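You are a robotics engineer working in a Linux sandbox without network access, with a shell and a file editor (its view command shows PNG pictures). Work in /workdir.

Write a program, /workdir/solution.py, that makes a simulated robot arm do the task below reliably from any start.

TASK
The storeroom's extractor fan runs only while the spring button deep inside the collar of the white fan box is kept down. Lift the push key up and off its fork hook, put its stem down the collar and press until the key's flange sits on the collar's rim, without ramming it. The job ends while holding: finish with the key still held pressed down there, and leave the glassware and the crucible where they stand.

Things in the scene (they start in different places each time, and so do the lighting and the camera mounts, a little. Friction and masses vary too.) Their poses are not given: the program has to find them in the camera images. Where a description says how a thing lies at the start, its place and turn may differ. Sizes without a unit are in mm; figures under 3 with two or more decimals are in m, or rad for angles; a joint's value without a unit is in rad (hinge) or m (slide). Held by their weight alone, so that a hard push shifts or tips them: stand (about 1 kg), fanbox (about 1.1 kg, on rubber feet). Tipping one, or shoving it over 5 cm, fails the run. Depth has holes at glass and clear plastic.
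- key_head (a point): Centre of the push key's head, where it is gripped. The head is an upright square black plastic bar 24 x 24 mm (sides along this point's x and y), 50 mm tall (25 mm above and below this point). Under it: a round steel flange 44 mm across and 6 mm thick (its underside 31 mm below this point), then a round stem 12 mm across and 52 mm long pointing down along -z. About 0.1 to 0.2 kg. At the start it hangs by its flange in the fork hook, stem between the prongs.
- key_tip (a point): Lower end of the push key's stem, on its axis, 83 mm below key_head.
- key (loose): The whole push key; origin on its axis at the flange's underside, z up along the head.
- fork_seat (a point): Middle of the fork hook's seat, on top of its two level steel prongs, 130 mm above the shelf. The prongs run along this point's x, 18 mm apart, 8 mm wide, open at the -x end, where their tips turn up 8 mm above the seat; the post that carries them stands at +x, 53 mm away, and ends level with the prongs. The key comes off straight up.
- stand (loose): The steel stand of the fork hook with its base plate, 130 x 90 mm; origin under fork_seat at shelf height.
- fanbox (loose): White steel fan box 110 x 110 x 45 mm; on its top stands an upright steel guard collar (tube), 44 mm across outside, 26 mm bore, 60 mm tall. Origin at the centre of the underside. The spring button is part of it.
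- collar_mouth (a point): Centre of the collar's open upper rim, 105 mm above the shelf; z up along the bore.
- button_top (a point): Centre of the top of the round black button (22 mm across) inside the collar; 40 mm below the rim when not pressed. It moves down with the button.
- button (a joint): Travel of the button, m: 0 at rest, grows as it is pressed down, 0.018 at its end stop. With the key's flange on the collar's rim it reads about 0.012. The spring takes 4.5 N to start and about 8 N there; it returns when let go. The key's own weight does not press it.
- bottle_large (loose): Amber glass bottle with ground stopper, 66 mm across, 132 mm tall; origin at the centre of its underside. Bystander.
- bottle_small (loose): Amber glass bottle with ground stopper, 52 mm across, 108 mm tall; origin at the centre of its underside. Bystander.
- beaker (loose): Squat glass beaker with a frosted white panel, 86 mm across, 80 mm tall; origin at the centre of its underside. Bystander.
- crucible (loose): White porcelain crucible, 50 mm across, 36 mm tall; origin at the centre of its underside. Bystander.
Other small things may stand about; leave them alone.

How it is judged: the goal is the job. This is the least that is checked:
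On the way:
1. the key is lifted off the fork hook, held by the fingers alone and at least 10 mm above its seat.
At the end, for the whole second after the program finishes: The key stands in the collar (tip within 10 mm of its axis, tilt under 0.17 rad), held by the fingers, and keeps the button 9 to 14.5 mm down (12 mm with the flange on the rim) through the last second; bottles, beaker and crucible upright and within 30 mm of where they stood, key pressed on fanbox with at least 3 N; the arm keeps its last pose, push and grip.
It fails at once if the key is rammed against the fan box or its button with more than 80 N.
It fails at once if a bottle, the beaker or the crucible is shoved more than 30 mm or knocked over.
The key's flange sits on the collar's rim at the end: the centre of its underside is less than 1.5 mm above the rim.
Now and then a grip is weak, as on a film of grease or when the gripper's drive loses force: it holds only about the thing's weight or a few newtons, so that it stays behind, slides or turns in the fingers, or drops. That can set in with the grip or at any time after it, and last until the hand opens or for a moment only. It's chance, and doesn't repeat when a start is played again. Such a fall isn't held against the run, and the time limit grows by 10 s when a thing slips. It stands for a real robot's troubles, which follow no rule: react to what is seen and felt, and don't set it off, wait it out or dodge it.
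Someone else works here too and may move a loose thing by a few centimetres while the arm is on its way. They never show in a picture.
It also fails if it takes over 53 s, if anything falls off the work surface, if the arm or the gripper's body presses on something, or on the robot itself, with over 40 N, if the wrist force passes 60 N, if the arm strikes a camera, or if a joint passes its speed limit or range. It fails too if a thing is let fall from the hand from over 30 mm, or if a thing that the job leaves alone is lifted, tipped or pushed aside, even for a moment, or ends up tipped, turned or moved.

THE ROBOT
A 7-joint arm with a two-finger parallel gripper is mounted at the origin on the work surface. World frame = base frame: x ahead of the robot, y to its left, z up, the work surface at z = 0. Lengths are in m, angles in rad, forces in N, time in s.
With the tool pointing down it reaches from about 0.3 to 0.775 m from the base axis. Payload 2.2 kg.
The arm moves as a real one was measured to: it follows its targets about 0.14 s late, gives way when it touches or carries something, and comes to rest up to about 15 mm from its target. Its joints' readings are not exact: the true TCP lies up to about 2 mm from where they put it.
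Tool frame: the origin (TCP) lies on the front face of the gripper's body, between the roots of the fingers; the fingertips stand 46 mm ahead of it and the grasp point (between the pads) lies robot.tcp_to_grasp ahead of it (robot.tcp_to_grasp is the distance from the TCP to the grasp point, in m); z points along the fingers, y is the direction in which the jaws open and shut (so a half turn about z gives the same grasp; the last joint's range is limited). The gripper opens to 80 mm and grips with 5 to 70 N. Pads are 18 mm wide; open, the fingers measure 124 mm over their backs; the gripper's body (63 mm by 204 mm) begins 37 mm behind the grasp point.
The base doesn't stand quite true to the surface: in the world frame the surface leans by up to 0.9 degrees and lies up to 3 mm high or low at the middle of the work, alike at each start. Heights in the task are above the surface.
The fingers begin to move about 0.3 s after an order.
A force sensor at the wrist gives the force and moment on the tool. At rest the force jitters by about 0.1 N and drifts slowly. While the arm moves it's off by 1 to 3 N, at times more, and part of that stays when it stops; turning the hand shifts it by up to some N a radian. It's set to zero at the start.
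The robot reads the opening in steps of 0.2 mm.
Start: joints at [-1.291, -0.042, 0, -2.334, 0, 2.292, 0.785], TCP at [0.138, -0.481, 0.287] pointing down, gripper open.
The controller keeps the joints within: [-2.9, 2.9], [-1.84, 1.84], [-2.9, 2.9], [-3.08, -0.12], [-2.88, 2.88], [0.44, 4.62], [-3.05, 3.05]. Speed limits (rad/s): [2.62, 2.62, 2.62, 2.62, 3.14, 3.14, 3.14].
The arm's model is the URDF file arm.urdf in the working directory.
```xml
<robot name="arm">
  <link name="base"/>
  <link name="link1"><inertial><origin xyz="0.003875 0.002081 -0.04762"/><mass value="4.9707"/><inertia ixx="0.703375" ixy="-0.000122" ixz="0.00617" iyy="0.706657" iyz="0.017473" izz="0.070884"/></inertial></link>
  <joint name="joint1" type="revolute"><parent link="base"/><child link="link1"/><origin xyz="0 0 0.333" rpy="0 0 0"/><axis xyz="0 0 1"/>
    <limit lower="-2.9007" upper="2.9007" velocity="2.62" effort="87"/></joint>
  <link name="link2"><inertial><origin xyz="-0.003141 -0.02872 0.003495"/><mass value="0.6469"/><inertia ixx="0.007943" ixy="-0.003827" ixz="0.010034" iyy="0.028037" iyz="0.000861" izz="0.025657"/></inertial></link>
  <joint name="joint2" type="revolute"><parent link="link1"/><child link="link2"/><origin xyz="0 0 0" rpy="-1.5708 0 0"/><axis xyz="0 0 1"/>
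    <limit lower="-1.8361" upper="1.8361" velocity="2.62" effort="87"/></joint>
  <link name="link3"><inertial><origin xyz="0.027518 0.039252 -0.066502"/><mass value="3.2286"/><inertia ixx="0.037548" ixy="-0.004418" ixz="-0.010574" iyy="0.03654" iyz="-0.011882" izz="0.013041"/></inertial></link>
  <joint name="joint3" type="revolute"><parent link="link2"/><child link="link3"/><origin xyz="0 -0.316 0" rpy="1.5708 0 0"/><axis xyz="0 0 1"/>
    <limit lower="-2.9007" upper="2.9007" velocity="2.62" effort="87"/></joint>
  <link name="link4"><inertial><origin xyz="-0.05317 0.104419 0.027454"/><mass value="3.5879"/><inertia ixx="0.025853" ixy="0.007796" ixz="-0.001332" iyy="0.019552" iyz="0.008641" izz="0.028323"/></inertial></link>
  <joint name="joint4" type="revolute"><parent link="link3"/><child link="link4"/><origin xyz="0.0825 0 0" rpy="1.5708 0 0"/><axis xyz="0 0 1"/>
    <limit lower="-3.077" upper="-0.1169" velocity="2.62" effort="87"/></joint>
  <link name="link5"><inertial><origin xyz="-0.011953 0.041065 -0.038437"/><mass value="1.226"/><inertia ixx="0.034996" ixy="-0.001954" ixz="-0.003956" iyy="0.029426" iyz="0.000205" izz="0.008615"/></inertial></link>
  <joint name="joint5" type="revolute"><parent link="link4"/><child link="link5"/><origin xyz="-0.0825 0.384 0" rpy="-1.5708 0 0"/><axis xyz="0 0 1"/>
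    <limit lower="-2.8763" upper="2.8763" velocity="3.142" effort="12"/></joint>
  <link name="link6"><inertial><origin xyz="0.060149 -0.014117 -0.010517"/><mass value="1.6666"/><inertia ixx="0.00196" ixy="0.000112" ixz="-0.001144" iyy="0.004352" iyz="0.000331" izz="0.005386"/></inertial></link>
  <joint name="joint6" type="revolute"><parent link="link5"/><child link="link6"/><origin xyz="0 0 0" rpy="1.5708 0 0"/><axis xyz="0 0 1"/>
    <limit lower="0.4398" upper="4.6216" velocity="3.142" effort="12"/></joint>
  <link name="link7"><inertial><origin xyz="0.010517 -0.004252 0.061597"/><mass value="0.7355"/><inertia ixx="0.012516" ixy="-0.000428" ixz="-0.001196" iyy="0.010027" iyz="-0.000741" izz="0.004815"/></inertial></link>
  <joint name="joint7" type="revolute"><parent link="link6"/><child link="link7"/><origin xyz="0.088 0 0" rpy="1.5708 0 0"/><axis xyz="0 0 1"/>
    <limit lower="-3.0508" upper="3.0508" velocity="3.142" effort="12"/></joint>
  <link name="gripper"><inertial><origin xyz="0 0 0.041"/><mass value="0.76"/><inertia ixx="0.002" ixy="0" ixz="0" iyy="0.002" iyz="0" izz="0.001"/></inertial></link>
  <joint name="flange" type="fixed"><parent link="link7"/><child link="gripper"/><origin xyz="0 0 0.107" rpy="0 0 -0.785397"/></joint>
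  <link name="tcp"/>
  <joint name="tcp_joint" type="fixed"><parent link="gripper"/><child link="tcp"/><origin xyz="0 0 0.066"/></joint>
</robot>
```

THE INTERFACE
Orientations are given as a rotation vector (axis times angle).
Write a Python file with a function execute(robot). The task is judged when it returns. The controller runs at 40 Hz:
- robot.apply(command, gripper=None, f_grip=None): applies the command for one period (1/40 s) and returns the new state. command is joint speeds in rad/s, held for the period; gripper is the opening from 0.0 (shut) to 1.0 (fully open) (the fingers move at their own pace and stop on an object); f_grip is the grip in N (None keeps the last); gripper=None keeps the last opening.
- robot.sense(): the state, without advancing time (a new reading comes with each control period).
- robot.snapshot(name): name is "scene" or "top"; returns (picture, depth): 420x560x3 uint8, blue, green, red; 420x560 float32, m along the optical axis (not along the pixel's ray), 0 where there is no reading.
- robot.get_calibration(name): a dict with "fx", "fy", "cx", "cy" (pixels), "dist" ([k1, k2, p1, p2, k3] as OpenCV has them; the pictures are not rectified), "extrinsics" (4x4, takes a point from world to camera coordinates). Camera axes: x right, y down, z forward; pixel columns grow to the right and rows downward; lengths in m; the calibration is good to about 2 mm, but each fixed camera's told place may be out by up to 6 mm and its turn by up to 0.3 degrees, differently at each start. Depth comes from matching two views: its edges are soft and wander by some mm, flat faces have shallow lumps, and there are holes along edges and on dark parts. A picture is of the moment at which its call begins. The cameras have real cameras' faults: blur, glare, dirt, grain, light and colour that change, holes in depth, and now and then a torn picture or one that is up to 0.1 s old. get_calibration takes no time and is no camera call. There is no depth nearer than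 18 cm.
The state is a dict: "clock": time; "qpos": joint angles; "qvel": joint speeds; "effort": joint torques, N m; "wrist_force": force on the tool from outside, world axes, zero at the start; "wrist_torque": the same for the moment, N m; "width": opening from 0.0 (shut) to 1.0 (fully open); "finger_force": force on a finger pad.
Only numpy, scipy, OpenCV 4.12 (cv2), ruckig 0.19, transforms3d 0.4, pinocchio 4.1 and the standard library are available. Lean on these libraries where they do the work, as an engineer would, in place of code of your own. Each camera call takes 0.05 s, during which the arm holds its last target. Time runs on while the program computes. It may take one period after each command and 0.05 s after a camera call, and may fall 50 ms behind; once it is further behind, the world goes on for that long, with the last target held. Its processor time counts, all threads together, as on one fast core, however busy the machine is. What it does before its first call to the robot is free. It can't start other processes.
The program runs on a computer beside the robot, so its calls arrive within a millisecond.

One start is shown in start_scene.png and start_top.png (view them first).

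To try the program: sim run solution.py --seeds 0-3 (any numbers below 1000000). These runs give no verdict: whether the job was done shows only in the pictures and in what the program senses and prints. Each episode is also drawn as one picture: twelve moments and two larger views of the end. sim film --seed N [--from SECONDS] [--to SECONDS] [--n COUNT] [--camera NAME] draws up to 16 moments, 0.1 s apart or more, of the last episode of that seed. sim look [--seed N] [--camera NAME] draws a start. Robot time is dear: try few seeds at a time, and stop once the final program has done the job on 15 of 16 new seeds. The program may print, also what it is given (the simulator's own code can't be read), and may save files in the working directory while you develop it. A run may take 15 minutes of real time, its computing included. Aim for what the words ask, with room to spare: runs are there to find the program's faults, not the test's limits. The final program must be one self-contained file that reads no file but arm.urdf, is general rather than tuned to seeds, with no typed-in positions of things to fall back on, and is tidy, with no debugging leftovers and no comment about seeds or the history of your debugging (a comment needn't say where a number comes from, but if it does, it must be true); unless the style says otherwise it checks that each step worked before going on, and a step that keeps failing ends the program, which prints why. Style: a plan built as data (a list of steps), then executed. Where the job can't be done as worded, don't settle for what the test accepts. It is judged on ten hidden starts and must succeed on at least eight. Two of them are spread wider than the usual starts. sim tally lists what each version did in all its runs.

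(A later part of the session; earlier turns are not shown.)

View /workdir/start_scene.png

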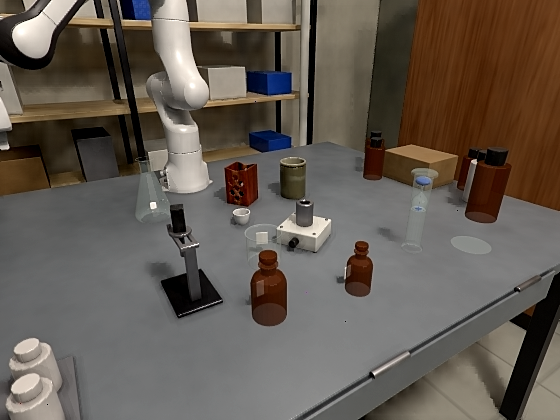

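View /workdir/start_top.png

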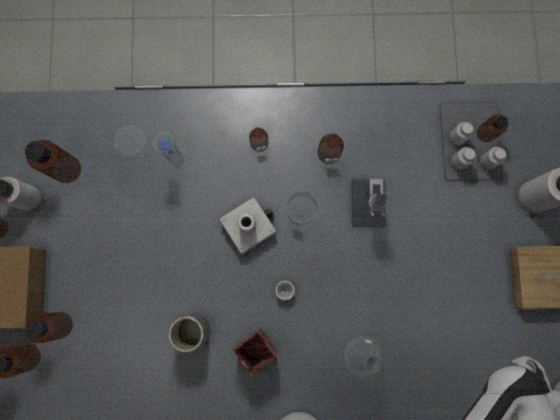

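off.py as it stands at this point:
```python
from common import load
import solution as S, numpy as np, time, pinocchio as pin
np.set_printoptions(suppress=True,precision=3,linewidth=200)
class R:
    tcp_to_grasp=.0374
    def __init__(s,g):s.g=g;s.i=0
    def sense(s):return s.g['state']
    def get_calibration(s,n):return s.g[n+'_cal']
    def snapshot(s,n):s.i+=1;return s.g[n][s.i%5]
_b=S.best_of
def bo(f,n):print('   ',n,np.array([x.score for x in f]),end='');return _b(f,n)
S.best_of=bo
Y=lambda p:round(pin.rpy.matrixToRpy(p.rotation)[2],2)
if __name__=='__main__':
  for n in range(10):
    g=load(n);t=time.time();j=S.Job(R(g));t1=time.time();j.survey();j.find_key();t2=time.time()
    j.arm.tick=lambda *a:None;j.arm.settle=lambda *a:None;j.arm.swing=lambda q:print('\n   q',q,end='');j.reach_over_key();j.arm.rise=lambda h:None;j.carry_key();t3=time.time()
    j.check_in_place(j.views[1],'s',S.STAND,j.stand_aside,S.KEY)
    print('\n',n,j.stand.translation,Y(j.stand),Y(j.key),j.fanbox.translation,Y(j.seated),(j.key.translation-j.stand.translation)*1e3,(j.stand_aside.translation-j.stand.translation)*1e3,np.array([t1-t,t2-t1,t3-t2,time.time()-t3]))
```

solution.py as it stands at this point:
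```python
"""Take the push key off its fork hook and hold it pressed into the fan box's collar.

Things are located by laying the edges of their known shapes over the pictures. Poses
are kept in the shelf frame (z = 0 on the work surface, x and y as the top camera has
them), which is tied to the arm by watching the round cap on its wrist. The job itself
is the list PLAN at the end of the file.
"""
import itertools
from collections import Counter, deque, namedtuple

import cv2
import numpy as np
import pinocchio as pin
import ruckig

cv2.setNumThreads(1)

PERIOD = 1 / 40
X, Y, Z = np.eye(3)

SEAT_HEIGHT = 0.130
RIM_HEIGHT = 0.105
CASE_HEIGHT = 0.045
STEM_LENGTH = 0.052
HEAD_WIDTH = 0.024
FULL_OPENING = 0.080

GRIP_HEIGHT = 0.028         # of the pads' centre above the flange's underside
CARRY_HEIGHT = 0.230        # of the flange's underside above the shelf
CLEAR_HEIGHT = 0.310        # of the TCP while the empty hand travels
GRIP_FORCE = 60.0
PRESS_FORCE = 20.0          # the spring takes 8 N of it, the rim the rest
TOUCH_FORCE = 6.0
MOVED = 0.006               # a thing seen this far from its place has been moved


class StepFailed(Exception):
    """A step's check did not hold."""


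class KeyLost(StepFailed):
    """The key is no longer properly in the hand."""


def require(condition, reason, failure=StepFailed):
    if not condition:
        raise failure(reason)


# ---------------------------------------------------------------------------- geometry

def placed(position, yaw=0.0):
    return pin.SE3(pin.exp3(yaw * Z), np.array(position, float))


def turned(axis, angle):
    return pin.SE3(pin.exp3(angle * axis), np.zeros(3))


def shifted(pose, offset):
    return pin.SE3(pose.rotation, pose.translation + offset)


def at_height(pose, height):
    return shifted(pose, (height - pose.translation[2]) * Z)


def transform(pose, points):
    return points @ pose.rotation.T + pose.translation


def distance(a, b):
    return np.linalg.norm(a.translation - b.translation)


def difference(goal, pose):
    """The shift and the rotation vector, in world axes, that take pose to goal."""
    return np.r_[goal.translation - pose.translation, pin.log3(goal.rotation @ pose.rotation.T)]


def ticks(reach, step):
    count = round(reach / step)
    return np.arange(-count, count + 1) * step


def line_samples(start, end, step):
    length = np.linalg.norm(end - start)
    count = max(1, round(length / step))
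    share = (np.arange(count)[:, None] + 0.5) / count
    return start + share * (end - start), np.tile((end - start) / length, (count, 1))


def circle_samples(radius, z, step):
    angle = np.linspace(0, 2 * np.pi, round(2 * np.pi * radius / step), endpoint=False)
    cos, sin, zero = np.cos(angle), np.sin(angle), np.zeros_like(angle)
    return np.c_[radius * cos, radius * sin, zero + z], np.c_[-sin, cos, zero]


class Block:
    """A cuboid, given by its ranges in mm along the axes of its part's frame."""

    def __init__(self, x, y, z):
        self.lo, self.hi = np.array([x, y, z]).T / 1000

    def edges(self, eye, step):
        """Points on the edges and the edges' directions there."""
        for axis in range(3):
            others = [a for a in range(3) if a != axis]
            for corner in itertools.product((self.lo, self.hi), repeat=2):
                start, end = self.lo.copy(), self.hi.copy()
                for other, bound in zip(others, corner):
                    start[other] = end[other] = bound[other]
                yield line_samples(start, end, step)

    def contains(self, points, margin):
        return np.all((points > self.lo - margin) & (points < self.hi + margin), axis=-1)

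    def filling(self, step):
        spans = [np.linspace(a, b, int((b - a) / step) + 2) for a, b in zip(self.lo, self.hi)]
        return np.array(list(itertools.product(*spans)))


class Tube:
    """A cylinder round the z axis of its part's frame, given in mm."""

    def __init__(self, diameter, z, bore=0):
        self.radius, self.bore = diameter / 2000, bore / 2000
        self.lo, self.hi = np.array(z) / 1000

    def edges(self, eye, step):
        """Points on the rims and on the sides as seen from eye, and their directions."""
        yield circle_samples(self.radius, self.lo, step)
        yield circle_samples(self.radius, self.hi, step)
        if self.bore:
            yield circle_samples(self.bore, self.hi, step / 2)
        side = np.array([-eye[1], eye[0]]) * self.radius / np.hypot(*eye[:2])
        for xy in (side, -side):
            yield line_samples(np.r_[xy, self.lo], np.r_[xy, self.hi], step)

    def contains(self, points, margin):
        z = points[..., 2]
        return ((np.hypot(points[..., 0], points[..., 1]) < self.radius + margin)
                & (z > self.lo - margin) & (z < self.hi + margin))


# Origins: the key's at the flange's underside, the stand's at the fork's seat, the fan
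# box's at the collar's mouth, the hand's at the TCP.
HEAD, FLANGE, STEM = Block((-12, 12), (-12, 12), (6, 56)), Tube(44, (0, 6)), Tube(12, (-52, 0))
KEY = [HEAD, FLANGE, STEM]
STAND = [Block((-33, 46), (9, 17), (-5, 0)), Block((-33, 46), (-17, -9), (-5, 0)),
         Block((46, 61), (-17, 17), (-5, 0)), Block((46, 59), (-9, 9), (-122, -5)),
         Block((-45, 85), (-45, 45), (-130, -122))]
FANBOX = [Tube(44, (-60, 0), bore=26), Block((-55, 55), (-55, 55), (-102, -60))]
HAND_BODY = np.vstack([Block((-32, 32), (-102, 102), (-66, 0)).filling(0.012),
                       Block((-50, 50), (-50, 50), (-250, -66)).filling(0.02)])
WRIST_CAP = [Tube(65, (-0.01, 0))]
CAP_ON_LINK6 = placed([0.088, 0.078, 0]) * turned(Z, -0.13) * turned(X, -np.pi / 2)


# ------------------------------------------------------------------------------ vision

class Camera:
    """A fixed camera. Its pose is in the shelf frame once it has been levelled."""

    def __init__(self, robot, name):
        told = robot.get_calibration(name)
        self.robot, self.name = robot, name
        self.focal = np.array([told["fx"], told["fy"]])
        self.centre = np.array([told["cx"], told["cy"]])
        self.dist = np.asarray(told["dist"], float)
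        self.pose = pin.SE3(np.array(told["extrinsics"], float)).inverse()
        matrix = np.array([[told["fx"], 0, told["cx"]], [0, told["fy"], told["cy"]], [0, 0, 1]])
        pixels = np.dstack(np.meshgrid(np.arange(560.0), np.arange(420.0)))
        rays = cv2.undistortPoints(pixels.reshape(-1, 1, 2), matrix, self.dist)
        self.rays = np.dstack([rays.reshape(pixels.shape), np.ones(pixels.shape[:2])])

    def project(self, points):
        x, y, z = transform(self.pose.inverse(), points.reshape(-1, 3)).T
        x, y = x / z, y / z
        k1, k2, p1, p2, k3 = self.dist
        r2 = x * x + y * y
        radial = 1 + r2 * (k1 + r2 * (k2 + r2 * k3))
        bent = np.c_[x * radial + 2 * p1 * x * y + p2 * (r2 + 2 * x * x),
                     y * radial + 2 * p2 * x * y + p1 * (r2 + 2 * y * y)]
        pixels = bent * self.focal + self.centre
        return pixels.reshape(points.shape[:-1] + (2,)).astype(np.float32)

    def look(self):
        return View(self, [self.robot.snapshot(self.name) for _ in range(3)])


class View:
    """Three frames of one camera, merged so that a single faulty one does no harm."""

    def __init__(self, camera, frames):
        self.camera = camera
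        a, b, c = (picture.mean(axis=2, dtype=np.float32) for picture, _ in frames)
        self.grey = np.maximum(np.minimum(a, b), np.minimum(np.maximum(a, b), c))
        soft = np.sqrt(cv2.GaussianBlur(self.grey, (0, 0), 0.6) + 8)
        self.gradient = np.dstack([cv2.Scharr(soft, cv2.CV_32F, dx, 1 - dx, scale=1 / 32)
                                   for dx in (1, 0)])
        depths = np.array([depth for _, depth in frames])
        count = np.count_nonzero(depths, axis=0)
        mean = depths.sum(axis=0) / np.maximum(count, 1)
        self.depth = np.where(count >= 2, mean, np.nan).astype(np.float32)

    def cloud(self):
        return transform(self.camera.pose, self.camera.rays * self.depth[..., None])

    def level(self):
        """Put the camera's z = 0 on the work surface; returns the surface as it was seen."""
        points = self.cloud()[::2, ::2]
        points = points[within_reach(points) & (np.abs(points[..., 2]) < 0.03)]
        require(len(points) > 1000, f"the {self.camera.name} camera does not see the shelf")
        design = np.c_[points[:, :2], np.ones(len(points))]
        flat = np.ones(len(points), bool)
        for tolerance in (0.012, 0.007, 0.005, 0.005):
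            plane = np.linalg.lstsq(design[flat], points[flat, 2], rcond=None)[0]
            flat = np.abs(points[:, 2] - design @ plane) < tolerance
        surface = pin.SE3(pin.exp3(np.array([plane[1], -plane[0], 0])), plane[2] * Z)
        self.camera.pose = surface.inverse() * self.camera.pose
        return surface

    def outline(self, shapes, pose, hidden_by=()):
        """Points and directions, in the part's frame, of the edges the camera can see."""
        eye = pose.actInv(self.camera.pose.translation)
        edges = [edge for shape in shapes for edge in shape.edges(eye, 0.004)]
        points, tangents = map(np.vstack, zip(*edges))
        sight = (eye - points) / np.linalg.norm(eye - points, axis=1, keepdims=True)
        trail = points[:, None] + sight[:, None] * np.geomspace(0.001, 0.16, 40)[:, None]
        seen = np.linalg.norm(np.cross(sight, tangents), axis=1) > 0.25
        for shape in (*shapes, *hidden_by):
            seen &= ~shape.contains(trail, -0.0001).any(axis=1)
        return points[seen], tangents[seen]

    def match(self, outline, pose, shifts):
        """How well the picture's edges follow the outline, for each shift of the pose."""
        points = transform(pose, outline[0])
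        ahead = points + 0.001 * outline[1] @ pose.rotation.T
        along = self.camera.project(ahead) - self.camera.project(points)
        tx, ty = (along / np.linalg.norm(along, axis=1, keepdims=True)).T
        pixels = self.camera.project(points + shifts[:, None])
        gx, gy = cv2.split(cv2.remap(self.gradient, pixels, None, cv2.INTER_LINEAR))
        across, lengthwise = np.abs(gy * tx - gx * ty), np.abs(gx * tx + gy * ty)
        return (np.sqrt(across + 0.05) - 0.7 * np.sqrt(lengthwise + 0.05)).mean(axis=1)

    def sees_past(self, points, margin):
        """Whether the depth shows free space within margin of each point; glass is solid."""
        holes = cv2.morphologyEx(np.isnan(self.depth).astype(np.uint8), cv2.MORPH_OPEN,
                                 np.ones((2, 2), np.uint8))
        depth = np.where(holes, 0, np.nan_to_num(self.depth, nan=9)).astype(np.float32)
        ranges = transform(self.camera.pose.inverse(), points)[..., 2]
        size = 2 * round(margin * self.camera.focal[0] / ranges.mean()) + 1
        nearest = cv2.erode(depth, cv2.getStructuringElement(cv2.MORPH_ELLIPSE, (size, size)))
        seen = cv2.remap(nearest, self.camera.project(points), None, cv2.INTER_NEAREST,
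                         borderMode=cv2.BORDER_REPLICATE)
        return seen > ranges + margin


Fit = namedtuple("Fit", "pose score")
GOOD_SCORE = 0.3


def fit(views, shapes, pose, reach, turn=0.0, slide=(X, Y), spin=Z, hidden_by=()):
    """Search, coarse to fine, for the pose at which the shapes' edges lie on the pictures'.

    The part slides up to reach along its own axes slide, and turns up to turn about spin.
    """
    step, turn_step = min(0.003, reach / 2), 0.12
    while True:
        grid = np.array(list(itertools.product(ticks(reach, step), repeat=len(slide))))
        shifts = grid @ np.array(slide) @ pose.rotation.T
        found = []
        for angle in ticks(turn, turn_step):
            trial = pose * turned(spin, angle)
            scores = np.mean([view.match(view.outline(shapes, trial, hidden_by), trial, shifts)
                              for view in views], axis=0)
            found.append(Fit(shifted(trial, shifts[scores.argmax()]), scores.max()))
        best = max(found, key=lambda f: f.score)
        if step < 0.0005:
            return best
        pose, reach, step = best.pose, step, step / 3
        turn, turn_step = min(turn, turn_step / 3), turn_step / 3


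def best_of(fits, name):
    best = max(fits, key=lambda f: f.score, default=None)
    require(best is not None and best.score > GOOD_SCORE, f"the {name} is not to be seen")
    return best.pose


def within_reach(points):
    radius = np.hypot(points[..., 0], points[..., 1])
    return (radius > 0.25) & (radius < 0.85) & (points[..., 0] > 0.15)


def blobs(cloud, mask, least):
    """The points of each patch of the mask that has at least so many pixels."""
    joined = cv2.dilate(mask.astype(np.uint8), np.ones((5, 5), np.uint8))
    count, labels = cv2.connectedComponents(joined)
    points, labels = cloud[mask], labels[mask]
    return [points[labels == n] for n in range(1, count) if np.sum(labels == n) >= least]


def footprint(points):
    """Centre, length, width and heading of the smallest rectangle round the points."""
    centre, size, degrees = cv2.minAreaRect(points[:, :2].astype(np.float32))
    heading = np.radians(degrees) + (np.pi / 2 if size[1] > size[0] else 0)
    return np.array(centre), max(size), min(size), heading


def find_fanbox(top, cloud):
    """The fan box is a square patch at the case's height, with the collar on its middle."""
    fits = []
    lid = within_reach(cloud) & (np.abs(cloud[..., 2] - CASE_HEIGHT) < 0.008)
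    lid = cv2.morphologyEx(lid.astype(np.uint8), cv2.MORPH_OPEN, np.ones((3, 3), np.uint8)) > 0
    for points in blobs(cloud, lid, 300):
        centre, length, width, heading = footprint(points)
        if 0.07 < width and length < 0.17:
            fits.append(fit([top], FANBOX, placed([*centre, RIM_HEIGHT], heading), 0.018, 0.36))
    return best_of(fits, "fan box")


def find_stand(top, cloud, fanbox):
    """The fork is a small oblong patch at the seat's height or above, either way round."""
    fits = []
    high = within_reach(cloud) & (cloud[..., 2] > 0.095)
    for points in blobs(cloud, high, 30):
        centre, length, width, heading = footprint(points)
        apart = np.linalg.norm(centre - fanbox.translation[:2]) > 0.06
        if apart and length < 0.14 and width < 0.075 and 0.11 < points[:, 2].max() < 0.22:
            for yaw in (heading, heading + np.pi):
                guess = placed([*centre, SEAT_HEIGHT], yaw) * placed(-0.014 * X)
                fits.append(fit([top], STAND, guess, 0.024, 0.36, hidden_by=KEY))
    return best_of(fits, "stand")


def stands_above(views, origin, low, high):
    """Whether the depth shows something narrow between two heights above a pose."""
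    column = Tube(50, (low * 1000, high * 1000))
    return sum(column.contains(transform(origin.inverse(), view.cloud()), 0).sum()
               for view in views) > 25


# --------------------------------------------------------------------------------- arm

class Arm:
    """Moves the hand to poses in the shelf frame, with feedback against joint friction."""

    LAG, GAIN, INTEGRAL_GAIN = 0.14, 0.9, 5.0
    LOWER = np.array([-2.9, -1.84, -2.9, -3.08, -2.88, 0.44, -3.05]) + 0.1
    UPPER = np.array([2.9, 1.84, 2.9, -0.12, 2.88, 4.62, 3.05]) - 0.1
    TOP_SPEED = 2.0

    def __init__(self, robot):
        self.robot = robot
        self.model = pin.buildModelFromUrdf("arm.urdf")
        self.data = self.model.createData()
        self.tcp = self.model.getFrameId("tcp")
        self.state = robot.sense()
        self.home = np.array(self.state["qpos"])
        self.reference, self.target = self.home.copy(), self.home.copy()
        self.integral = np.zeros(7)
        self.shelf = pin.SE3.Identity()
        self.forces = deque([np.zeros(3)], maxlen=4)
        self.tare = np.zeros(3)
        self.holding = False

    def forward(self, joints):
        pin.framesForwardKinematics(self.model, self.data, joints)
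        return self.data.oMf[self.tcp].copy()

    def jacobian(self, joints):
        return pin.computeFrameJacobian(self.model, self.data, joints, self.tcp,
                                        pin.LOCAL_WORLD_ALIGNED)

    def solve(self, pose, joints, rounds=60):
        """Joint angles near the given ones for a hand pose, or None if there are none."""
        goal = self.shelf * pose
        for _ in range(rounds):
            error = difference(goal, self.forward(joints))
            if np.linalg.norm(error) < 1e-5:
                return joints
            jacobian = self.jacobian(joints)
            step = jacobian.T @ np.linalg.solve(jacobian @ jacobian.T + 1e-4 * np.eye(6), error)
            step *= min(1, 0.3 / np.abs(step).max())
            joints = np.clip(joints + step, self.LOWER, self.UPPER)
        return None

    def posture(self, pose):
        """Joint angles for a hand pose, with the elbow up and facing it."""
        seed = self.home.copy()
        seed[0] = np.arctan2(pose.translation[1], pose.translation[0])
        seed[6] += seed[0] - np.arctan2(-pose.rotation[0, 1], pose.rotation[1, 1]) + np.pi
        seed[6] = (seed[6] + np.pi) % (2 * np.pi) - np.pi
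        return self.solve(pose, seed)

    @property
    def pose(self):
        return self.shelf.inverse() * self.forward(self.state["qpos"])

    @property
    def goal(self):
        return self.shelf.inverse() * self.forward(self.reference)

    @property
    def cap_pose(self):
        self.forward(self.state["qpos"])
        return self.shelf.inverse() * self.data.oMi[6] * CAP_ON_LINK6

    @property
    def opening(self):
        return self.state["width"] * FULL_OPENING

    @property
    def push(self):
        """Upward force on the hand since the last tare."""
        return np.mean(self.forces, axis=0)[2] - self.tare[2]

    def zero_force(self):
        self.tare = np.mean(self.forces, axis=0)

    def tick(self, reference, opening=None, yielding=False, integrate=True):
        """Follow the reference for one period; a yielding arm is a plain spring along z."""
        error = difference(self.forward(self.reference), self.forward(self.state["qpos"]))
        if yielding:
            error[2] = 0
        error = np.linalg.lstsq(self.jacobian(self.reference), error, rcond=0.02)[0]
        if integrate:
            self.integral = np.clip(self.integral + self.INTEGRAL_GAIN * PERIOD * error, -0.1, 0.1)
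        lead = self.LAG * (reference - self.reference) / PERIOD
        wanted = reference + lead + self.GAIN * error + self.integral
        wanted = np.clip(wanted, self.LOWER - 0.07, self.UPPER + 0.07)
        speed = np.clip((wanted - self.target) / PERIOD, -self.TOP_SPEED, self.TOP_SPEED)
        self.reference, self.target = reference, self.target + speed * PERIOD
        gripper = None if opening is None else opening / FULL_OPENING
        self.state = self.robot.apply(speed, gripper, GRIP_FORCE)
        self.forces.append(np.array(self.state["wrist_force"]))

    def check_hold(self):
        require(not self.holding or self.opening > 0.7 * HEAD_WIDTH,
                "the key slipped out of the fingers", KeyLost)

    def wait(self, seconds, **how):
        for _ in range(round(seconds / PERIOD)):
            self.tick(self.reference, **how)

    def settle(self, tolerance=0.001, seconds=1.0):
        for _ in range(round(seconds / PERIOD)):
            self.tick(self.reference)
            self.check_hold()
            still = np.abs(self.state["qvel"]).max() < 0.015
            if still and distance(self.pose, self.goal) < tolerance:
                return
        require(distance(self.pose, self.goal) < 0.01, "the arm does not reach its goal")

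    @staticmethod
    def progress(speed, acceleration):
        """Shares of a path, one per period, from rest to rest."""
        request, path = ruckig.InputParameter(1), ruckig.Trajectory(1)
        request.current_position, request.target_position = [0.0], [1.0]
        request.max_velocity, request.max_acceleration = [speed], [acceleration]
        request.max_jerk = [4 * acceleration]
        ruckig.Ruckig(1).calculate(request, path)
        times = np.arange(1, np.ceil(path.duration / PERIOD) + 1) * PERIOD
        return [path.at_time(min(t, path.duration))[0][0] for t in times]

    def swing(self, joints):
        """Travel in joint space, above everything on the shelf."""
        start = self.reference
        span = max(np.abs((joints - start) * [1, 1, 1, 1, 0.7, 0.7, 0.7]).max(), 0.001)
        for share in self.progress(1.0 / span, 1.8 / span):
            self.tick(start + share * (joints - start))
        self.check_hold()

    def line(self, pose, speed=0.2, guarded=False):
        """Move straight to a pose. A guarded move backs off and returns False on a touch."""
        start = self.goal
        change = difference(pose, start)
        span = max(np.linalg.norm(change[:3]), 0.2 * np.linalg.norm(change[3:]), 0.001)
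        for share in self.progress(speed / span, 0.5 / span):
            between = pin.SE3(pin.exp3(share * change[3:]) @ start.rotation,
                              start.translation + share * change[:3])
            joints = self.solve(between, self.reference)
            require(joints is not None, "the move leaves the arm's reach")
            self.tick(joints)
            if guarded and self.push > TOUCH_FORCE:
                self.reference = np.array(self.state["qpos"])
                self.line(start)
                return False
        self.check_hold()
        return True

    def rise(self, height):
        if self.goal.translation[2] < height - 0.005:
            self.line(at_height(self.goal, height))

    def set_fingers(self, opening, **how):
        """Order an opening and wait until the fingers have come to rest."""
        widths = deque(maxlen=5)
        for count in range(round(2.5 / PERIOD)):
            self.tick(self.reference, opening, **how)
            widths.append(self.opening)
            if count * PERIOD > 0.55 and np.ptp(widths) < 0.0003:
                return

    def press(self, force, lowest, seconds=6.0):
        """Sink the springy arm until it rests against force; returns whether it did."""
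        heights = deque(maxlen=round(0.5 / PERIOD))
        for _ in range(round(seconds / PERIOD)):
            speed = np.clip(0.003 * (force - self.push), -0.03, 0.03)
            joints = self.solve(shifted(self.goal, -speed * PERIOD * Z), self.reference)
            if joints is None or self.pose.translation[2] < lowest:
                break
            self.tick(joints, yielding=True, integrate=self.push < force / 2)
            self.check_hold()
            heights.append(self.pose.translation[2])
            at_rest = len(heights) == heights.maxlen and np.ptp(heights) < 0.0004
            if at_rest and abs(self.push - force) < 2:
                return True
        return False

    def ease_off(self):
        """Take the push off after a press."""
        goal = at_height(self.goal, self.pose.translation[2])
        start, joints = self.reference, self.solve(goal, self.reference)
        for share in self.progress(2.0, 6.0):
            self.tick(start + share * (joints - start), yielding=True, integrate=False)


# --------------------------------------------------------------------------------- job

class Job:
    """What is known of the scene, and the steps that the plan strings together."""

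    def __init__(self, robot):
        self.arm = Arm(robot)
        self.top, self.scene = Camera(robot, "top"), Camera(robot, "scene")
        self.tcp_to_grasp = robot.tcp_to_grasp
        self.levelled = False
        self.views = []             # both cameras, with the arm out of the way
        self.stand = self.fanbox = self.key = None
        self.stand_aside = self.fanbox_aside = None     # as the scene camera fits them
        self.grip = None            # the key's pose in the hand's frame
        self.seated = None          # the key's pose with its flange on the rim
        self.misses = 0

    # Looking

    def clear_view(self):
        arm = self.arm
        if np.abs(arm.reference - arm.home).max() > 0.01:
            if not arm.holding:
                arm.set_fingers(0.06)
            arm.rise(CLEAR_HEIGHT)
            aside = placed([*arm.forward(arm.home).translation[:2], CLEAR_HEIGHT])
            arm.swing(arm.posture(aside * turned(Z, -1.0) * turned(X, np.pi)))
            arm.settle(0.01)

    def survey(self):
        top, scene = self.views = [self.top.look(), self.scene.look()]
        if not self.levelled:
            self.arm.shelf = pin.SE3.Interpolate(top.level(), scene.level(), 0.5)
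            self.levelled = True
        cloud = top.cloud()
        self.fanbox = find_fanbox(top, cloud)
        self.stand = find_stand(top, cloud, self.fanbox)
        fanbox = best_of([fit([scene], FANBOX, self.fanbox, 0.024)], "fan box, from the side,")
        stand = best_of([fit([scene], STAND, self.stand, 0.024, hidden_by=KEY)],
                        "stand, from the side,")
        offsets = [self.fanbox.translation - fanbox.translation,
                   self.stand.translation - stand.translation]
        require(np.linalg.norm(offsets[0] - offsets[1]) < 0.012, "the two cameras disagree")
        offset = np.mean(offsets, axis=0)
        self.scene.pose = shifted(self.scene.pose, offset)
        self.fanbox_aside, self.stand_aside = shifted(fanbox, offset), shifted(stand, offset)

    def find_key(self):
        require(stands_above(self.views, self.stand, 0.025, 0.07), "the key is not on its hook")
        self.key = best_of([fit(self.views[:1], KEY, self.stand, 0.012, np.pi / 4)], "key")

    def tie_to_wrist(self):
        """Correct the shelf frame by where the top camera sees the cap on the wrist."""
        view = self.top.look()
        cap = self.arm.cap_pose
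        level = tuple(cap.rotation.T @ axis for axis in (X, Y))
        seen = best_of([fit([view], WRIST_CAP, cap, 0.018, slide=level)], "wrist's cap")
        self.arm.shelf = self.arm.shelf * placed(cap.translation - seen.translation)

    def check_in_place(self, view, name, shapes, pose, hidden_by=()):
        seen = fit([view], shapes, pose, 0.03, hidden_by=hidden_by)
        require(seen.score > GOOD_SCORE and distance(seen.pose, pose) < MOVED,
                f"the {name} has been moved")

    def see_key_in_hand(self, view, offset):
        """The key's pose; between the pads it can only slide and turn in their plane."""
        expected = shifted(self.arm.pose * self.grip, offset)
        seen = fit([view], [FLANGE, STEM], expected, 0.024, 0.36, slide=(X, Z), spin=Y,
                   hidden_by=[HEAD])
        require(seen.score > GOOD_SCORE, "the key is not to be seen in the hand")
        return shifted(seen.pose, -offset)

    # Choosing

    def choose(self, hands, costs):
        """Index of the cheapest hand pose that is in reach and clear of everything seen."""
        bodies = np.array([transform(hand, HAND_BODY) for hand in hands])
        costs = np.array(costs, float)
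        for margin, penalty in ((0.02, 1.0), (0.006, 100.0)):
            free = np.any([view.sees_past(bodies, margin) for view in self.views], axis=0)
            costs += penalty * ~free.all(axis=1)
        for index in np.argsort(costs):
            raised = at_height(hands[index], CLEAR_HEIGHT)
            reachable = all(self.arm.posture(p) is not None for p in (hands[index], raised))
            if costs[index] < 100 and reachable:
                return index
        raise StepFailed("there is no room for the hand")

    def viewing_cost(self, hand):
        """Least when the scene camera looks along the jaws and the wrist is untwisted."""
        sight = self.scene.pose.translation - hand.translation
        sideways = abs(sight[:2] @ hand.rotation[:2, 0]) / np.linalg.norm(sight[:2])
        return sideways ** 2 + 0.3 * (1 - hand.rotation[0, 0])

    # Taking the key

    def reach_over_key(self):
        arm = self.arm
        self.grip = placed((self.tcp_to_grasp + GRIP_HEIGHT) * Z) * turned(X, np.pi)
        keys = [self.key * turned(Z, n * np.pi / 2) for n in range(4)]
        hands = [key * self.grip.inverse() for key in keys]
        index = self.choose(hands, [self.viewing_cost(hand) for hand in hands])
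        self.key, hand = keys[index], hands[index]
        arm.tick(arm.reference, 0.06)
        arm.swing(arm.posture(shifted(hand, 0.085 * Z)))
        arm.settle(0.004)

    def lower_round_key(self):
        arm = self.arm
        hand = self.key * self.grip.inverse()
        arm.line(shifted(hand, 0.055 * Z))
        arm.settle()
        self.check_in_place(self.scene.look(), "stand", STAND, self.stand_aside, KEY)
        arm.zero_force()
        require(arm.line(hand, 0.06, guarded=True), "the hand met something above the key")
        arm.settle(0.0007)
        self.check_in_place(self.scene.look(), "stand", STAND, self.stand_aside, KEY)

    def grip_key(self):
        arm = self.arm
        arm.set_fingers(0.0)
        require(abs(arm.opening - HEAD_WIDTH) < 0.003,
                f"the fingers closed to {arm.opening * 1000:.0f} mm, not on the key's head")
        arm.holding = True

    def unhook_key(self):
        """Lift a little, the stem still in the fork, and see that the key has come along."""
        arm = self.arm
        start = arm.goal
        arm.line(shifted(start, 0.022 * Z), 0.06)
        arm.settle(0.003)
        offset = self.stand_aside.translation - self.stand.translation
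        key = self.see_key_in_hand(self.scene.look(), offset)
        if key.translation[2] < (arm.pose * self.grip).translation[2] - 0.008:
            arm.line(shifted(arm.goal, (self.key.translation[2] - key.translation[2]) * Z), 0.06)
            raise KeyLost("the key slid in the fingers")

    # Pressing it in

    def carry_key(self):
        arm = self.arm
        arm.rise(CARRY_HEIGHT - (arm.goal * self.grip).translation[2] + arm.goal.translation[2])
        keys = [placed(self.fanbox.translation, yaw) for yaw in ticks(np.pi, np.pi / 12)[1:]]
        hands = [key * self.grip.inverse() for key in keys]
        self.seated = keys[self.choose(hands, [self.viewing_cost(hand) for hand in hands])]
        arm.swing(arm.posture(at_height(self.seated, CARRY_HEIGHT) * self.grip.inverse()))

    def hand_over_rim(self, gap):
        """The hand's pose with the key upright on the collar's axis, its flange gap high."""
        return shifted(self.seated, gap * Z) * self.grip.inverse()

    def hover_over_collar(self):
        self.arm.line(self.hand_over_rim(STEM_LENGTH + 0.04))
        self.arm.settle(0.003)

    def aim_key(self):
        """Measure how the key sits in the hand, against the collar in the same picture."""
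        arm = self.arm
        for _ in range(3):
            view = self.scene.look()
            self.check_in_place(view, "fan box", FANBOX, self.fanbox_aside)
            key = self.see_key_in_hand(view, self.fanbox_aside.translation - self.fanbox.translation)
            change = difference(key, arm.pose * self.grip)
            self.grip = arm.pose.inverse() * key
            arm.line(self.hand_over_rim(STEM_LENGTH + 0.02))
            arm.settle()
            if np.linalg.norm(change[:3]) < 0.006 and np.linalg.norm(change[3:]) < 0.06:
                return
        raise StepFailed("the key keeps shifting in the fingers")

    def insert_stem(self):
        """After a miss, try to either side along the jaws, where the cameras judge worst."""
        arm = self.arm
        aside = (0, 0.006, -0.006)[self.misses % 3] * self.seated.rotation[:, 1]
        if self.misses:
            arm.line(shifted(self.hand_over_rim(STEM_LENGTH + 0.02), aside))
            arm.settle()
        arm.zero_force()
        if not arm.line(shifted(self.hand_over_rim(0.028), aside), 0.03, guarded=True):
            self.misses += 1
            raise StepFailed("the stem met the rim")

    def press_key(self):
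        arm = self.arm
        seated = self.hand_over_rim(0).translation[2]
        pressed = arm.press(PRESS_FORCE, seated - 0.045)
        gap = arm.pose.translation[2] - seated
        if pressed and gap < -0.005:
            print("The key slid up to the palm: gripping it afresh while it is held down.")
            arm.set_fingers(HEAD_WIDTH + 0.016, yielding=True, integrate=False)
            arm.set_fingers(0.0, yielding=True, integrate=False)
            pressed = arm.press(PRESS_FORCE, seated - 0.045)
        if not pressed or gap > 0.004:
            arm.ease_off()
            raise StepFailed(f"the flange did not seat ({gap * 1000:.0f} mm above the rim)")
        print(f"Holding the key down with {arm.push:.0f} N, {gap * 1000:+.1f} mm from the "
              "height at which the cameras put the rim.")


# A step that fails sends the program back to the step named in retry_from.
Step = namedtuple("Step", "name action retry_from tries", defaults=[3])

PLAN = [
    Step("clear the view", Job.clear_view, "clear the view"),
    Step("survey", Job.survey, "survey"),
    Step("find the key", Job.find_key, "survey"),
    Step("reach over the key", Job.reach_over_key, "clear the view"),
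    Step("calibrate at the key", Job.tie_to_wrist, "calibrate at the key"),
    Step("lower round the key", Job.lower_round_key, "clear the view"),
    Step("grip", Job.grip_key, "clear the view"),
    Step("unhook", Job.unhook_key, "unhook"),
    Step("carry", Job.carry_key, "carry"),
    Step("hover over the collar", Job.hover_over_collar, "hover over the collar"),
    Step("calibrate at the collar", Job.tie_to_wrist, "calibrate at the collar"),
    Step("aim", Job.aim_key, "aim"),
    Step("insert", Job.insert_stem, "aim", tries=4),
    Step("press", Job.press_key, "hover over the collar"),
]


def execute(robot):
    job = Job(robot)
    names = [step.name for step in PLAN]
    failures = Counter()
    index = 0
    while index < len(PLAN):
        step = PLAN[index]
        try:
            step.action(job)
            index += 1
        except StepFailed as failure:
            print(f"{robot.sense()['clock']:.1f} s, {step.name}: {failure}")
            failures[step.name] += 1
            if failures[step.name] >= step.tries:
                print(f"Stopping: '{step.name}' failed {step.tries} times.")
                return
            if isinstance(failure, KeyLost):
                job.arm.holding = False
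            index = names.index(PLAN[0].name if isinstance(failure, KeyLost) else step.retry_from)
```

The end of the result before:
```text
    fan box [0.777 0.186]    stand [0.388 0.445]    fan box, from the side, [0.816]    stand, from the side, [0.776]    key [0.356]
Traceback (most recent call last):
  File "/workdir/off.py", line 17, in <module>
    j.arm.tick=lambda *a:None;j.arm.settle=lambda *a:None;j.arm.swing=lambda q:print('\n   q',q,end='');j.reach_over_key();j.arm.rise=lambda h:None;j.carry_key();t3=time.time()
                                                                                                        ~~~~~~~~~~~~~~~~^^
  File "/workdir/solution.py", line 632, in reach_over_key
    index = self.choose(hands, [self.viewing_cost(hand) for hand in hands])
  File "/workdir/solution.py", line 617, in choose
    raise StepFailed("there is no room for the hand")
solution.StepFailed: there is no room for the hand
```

```bash
cd /workdir; python3 - <<'E'
s=open('solution.py').read()
s=s.replace("seed[6] += seed[0] - np.arctan2(-pose.rotation[0, 1], pose.rotation[1, 1]) + np.pi","seed[6] += seed[0] - np.arctan2(pose.rotation[0, 1], -pose.rotation[1, 1])")
open('solution.py','w').write(s)
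E
cat > t.py <<'E'
from off import *
j=S.Job(R(load(0)));j.survey();j.find_key()
g=S.placed(.0654*S.Z)*S.turned(S.X,np.pi);h=j.key*g.inverse();print(h,j.arm.posture(h))
B=S.transform(h,S.HAND_BODY)[None]
for m in(.02,.006):
  f=np.any([v.sees_past(B,m) for v in j.views],0);print(B.shape,(~f).sum(),h.actInv(B[~f][0]) if (~f).any() else 0)
E
python3 t.py
```

```text
    fan box [0.777 0.186]    stand [0.388 0.445]    fan box, from the side, [0.816]    stand, from the side, [0.776]    key [0.356]  R =
    0.959538    -0.281579  3.44835e-17
   -0.281579    -0.959538   1.1751e-16
           0 -1.22465e-16           -1
  p = 0.555846 0.133083   0.1954
 [ 0.232  0.288 -0.002 -2.131  0.017  2.417  1.288]
(1, 1470, 3) 658 [-0.032 -0.034  0.   ]
(1, 1470, 3) 276 [-0.032 -0.011 -0.066]
```

```bash
cd /workdir; python3 - <<'E'
import re
s=open('solution.py').read()
def rep(a,b):
    global s
    assert s.count(a)==1,a
    s=s.replace(a,b)
def cut(a,b,new):
    global s
    i=s.index(a);j=s.index(b,i);s=s[:i]+new+s[j:]
cut("\n    def filling","\n\nclass Tube","")
cut("HAND_BODY =","WRIST_CAP","HAND_BODY = [Block((-32, 32), (-102, 102), (-66, 0)), Tube(110, (-250, -66))]\n")
cut("    def sees_past","\n\nFit =",'''    def holes(self, size):
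        """Mask of the gaps in the depth that are at least size pixels wide."""
        gaps = np.isnan(self.depth).astype(np.uint8)
        return cv2.morphologyEx(gaps, cv2.MORPH_OPEN, np.ones((size, size), np.uint8))
''')
cut("def find_fanbox","def stands_above",'''def confirmed(views, guesses, name, shapes, reach, hidden_by=()):
    """Fit each guess from the top, then from the side; the best one's pair of poses."""
    pairs = []
    for guess in guesses:
        above = fit(views[:1], shapes, guess, reach, 0.36, hidden_by=hidden_by)
        aside = fit(views[1:], shapes, above.pose, 0.024, hidden_by=hidden_by)
        pairs.append(Fit((above.pose, aside.pose), (above.score + aside.score) / 2))
    return best_of(pairs, name)


def find_fanbox(views, cloud):
    """The fan box is a square patch at the case's height, with the collar on its middle."""
    guesses = []
    lid = within_reach(cloud) & (np.abs(cloud[..., 2] - CASE_HEIGHT) < 0.008)
    lid = cv2.morphologyEx(lid.astype(np.uint8), cv2.MORPH_OPEN, np.ones((3, 3), np.uint8)) > 0
    for points in blobs(cloud, lid, 300):
        centre, length, width, heading = footprint(points)
        if 0.07 < width and length < 0.17:
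            guesses.append(placed([*centre, RIM_HEIGHT], heading))
    return confirmed(views, guesses, "fan box", FANBOX, 0.018)


def find_stand(views, cloud, fanbox):
    """The fork is a small oblong patch at the seat's height or above, either way round."""
    guesses = []
    for points in blobs(cloud, within_reach(cloud) & (cloud[..., 2] > 0.08), 30):
        centre, length, width, heading = footprint(points)
        apart = np.linalg.norm(centre - fanbox.translation[:2]) > 0.06
        if apart and length < 0.14 and width < 0.075 and 0.1 < points[:, 2].max() < 0.22:
            guesses += [placed([*centre, SEAT_HEIGHT], yaw) * placed(-0.014 * X)
                        for yaw in (heading, heading + np.pi)]
    return confirmed(views, guesses, "stand", STAND, 0.024, hidden_by=KEY)


def find_obstacles(views, cloud, known):
    """Points on solid things, and points in glass: where both depth images have a hole.

    Holes close to the known poses come from those things' own edges.
    """
    top, scene = views
    solid = cloud[(cloud[..., 2] > 0.015) & (cloud[..., 2] < 0.25)]
    eye = top.camera.pose.translation
    rays = top.camera.rays[top.holes(2) > 0][::2] @ top.camera.pose.rotation.T
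    glass = np.array([eye + rays * (z - eye[2]) / rays[:, 2:] for z in np.arange(0.01, 0.26, 0.01)])
    pixels = scene.camera.project(glass)
    glass = glass[cv2.remap(scene.holes(7), pixels, None, cv2.INTER_NEAREST) > 0]
    for pose in known:
        glass = glass[np.linalg.norm((glass - pose.translation)[:, :2], axis=1) > 0.07]
    return np.vstack([solid, glass])


def inside(shapes, pose, points, margin):
    local = transform(pose.inverse(), points)
    return np.any([shape.contains(local, margin) for shape in shapes], axis=0)


''')
cut("        self.fanbox = find_fanbox","        offsets =",'''        self.fanbox, fanbox = find_fanbox(self.views, cloud)
        self.stand, stand = find_stand(self.views, cloud, self.fanbox)
''')
rep("shifted(stand, offset)\n","shifted(stand, offset)\n        self.obstacles = find_obstacles(self.views, cloud, [self.fanbox, self.stand])\n")
rep("        self.stand = self.fanbox = self.key = None\n","        self.stand = self.fanbox = self.key = self.obstacles = None\n")
rep('''np.pi / 4)], "key")\n''','''np.pi / 4)], "key")\n        self.obstacles = self.obstacles[~inside(KEY, self.key, self.obstacles, 0.02)]\n''')
cut("        bodies = np.array","        for index in np.argsort",'''        costs = np.array(costs, float)
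        for index, hand in enumerate(hands):
            near = self.obstacles[np.linalg.norm(self.obstacles - hand.translation, axis=1) < 0.28]
            for margin, penalty in ((0.025, 1.0), (0.006, 100.0)):
                costs[index] += penalty * (inside(HAND_BODY, hand, near, margin).sum() > 3)
''')
open('solution.py','w').write(s)
E
OMP_NUM_THREADS=1 python3 off.py
```

```text
    fan box [0.796 0.126]    stand [0.478 0.611 0.27  0.259]    key [0.356]
   q [ 0.232  0.155 -0.004 -2.072  0.014  2.223 -0.282]
   q [-0.083  0.42  -0.002 -1.649  0.012  2.063 -0.875]
 0 [0.556 0.133 0.13 ] -0.59 1.29 [ 0.664 -0.052  0.105] 1.57 [-0.321  0.089  0.   ] [0.644 0.02  0.   ] [0.248 1.775 0.117 0.097]
    fan box [0.813 0.128]    stand [0.144 0.146 0.683 0.477 0.217 0.269]    key [0.496]
   q [-0.183  0.071 -0.005 -2.199  0.014  2.264  0.107]
   q [ 0.428  0.17  -0.005 -2.014  0.016  2.186  0.414]
 1 [ 0.528 -0.096  0.13 ] 0.54 0.48 [0.532 0.245 0.105] 0.79 [ 0.919 -0.215  0.   ] [-0.24   0.049  0.   ] [0.266 2.388 0.107 0.064]
    fan box [0.739 0.137]    stand [0.597 0.773 0.267 0.254 0.258 0.281]    key [0.378]
   q [ 0.281  0.134 -0.004 -2.107  0.013  2.243  0.003]
   q [-0.157  0.159 -0.004 -2.037  0.013  2.193 -0.43 ]
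 2 [0.543 0.158 0.13 ] -0.49 1.05 [ 0.571 -0.089  0.105] 1.05 [-0.17  -0.287  0.   ] [ 1.629 -2.449  0.   ] [0.181 2.02  0.118 0.059]
    fan box [0.776 0.154]    stand [0.566 0.721 0.277 0.301 0.204 0.231]    key [0.46]
   q [-0.468  0.176 -0.001 -2.067  0.004  2.239  1.835]
   q [ 0.187  0.067 -0.002 -2.168  0.006  2.233  0.181]
 3 [ 0.512 -0.259  0.13 ] 0.1 -1.52 [0.534 0.102 0.105] 0.79 [0.644 0.375 0.   ] [ 1.233 -0.118  0.   ] [0.119 1.864 0.085 0.049]
    fan box [0.611 0.121]    stand [0.47  0.587 0.275 0.261]    key [0.468]
   q [ 0.278  0.578 -0.001 -1.446  0.011  2.021  1.685]
   q [-0.487  0.233 -0.002 -1.943  0.006  2.167 -1.016]
 4 [0.681 0.198 0.13 ] -0.51 -0.63 [ 0.53  -0.28   0.105] 1.31 [ 0.27  -0.196  0.   ] [-1.354 -0.328  0.   ] [0.05  1.435 0.073 0.052]
    fan box [0.85  0.149]    stand [0.575 0.734 0.326 0.32 ]    key [0.515]
   q [-0.558 -0.1   -0.002 -2.41   0.005  2.304 -1.064]
   q [ 0.273  0.056 -0.003 -2.172  0.01   2.226  0.264]
 5 [ 0.402 -0.251  0.13 ] -0.24 1.29 [0.521 0.147 0.105] 0.79 [0.744 0.172 0.   ] [ 1.555 -1.126  0.   ] [0.047 1.357 0.087 0.081]
    fan box [0.724 0.131]    stand [0.516 0.667 0.292 0.326 0.325 0.292 0.252 0.238]    key [0.515]
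   q [ 0.495  0.274 -0.002 -1.911  0.007  2.187  0.2  ]
   q [-0.317  0.588 -0.001 -1.391  0.005  1.976 -0.581]
 6 [0.541 0.293 0.13 ] -0.16 1.07 [ 0.681 -0.221  0.105] 1.05 [-0.155 -0.295  0.   ] [-0.219  0.184  0.   ] [0.065 2.262 0.075 0.049]
    fan box [0.729 0.153]    stand [0.647 0.509 0.259 0.246]    key [0.506]
   q [ 0.534  0.186 -0.002 -2.044  0.008  2.231  1.342]
   q [-0.221 -0.117 -0.002 -2.39   0.006  2.269 -0.489]
Traceback (most recent call last):
  File "/workdir/off.py", line 18, in <module>
    j.check_in_place(j.views[1],'s',S.STAND,j.stand_aside,S.KEY)
    ~~~~~~~~~~~~~~~~^^^^^^^^^^^^^^^^^^^^^^^^^^^^^^^^^^^^^^^^^^^^
  File "/workdir/solution.py", line 609, in check_in_place
    require(seen.score > GOOD_SCORE and distance(seen.pose, pose) < MOVED,
    ~~~~~~~^^^^^^^^^^^^^^^^^^^^^^^^^^^^^^^^^^^^^^^^^^^^^^^^^^^^^^^^^^^^^^^
  File "/workdir/solution.py", line 47, in require
    raise failure(reason)
solution.StepFailed: the s has been moved
```

```bash
cd /workdir; cat > t.py <<'E'
from off import *
import cProfile,pstats
S.best_of=_b=__import__('off')._b
for n in range(10):
  j=S.Job(R(load(n)));j.survey();j.find_key();v=j.scene.look()
  for nm,sh,p,h in(('st',S.STAND,j.stand_aside,S.KEY),('bx',S.FANBOX,j.fanbox_aside,())):
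    d=j.scene.pose.translation-p.translation;d[2]=0;d/=np.linalg.norm(d)
    print(n,nm,v.match(v.outline(sh,p,h),p,np.arange(-24,25,3)[:,None]*d/1e3).round(2),((S.fit([v],sh,p,.03,hidden_by=h).pose.translation-p.translation)*1e3).round(1))
cProfile.run('j.survey()','pr');pstats.Stats('pr').sort_stats('tottime').print_stats(8)
E
OMP_NUM_THREADS=1 python3 t.py
```

```text
0 st [0.41 0.44 0.49 0.56 0.59 0.59 0.68 0.75 0.78 0.73 0.7  0.72 0.69 0.63 0.6  0.54 0.5 ] [ 0.6 -0.4  0. ]
0 bx [0.23 0.24 0.24 0.26 0.28 0.32 0.46 0.69 0.82 0.71 0.51 0.4  0.33 0.31 0.29 0.28 0.27] [ 0.4 -0.2  0. ]
1 st [0.35 0.39 0.48 0.56 0.61 0.63 0.65 0.8  0.81 0.71 0.64 0.62 0.56 0.51 0.45 0.43 0.4 ] [0. 0. 0.]
1 bx [0.33 0.33 0.37 0.41 0.45 0.59 0.72 0.8  0.83 0.8  0.7  0.65 0.57 0.53 0.5  0.46 0.43] [0. 0. 0.]
2 st [0.47 0.53 0.59 0.7  0.79 0.85 0.87 0.88 0.91 0.87 0.81 0.73 0.65 0.59 0.53 0.47 0.43] [0. 0. 0.]
2 bx [0.4  0.4  0.4  0.42 0.43 0.5  0.59 0.69 0.75 0.71 0.57 0.47 0.45 0.46 0.43 0.38 0.36] [0. 0. 0.]
3 st [0.26 0.29 0.36 0.38 0.45 0.57 0.69 0.74 0.82 0.75 0.75 0.65 0.53 0.47 0.41 0.35 0.32] [0. 0. 0.]
3 bx [0.3  0.3  0.32 0.35 0.43 0.53 0.61 0.65 0.7  0.66 0.56 0.47 0.39 0.37 0.36 0.34 0.3 ] [0.1 0.3 0. ]
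4 st [0.36 0.37 0.39 0.42 0.44 0.47 0.54 0.61 0.64 0.61 0.59 0.53 0.45 0.4  0.34 0.3  0.26] [0. 0. 0.]
4 bx [0.31 0.32 0.36 0.39 0.38 0.41 0.51 0.61 0.68 0.64 0.52 0.43 0.42 0.41 0.37 0.33 0.32] [0. 0. 0.]
5 st [0.52 0.54 0.57 0.59 0.63 0.66 0.74 0.79 0.82 0.79 0.78 0.73 0.66 0.62 0.56 0.49 0.45] [-0.6  0.2  0. ]
5 bx [0.35 0.36 0.41 0.44 0.47 0.55 0.67 0.79 0.83 0.8  0.69 0.61 0.52 0.47 0.45 0.42 0.39] [0.2 0.3 0. ]
6 st [0.34 0.33 0.36 0.41 0.42 0.5  0.57 0.64 0.68 0.63 0.64 0.61 0.56 0.5  0.44 0.38 0.33] [0. 0. 0.]
6 bx [0.3  0.31 0.32 0.38 0.42 0.44 0.56 0.76 0.84 0.71 0.5  0.45 0.43 0.4  0.34 0.32 0.32] [0. 0. 0.]
7 st [0.3  0.3  0.37 0.45 0.54 0.61 0.64 0.62 0.64 0.61 0.58 0.53 0.46 0.41 0.38 0.35 0.32] [-4.4  4.4  0. ]
7 bx [0.28 0.28 0.28 0.28 0.3  0.38 0.5  0.62 0.69 0.65 0.52 0.45 0.37 0.32 0.31 0.3  0.28] [0. 0. 0.]
8 st [0.51 0.55 0.57 0.61 0.66 0.68 0.77 0.81 0.84 0.8  0.81 0.77 0.7  0.65 0.6  0.54 0.5 ] [0. 0. 0.]
8 bx [0.32 0.31 0.34 0.36 0.38 0.47 0.57 0.65 0.69 0.63 0.53 0.45 0.4  0.38 0.37 0.34 0.31] [0. 0. 0.]
9 st [0.26 0.3  0.32 0.3  0.41 0.48 0.58 0.64 0.7  0.68 0.64 0.53 0.43 0.39 0.37 0.33 0.3 ] [0.3 0.1 0. ]
9 bx [0.3  0.28 0.32 0.34 0.34 0.41 0.57 0.77 0.84 0.74 0.62 0.49 0.39 0.39 0.37 0.33 0.33] [0. 0. 0.]
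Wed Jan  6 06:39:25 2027    pr

         250118 function calls in 1.653 seconds

   Ordered by: internal time
   List reduced from 145 to 8 due to restriction <8>

   ncalls  tottime  percall  cumtime  percall filename:lineno(function)
      385    0.290    0.001    0.434    0.001 /workdir/solution.py:172(project)
     2497    0.286    0.000    0.286    0.000 {method 'reduce' of 'numpy.ufunc' objects}
      608    0.175    0.000    0.401    0.001 /workdir/solution.py:115(contains)
      128    0.141    0.001    0.651    0.005 /workdir/solution.py:231(match)
      514    0.105    0.000    0.105    0.000 /workdir/solution.py:68(transform)
      128    0.084    0.001    0.870    0.007 /workdir/solution.py:219(outline)
     6208    0.081    0.000    0.197    0.000 /workdir/solution.py:86(line_samples)
      224    0.061    0.000    0.061    0.000 /workdir/solution.py:136(contains)
```

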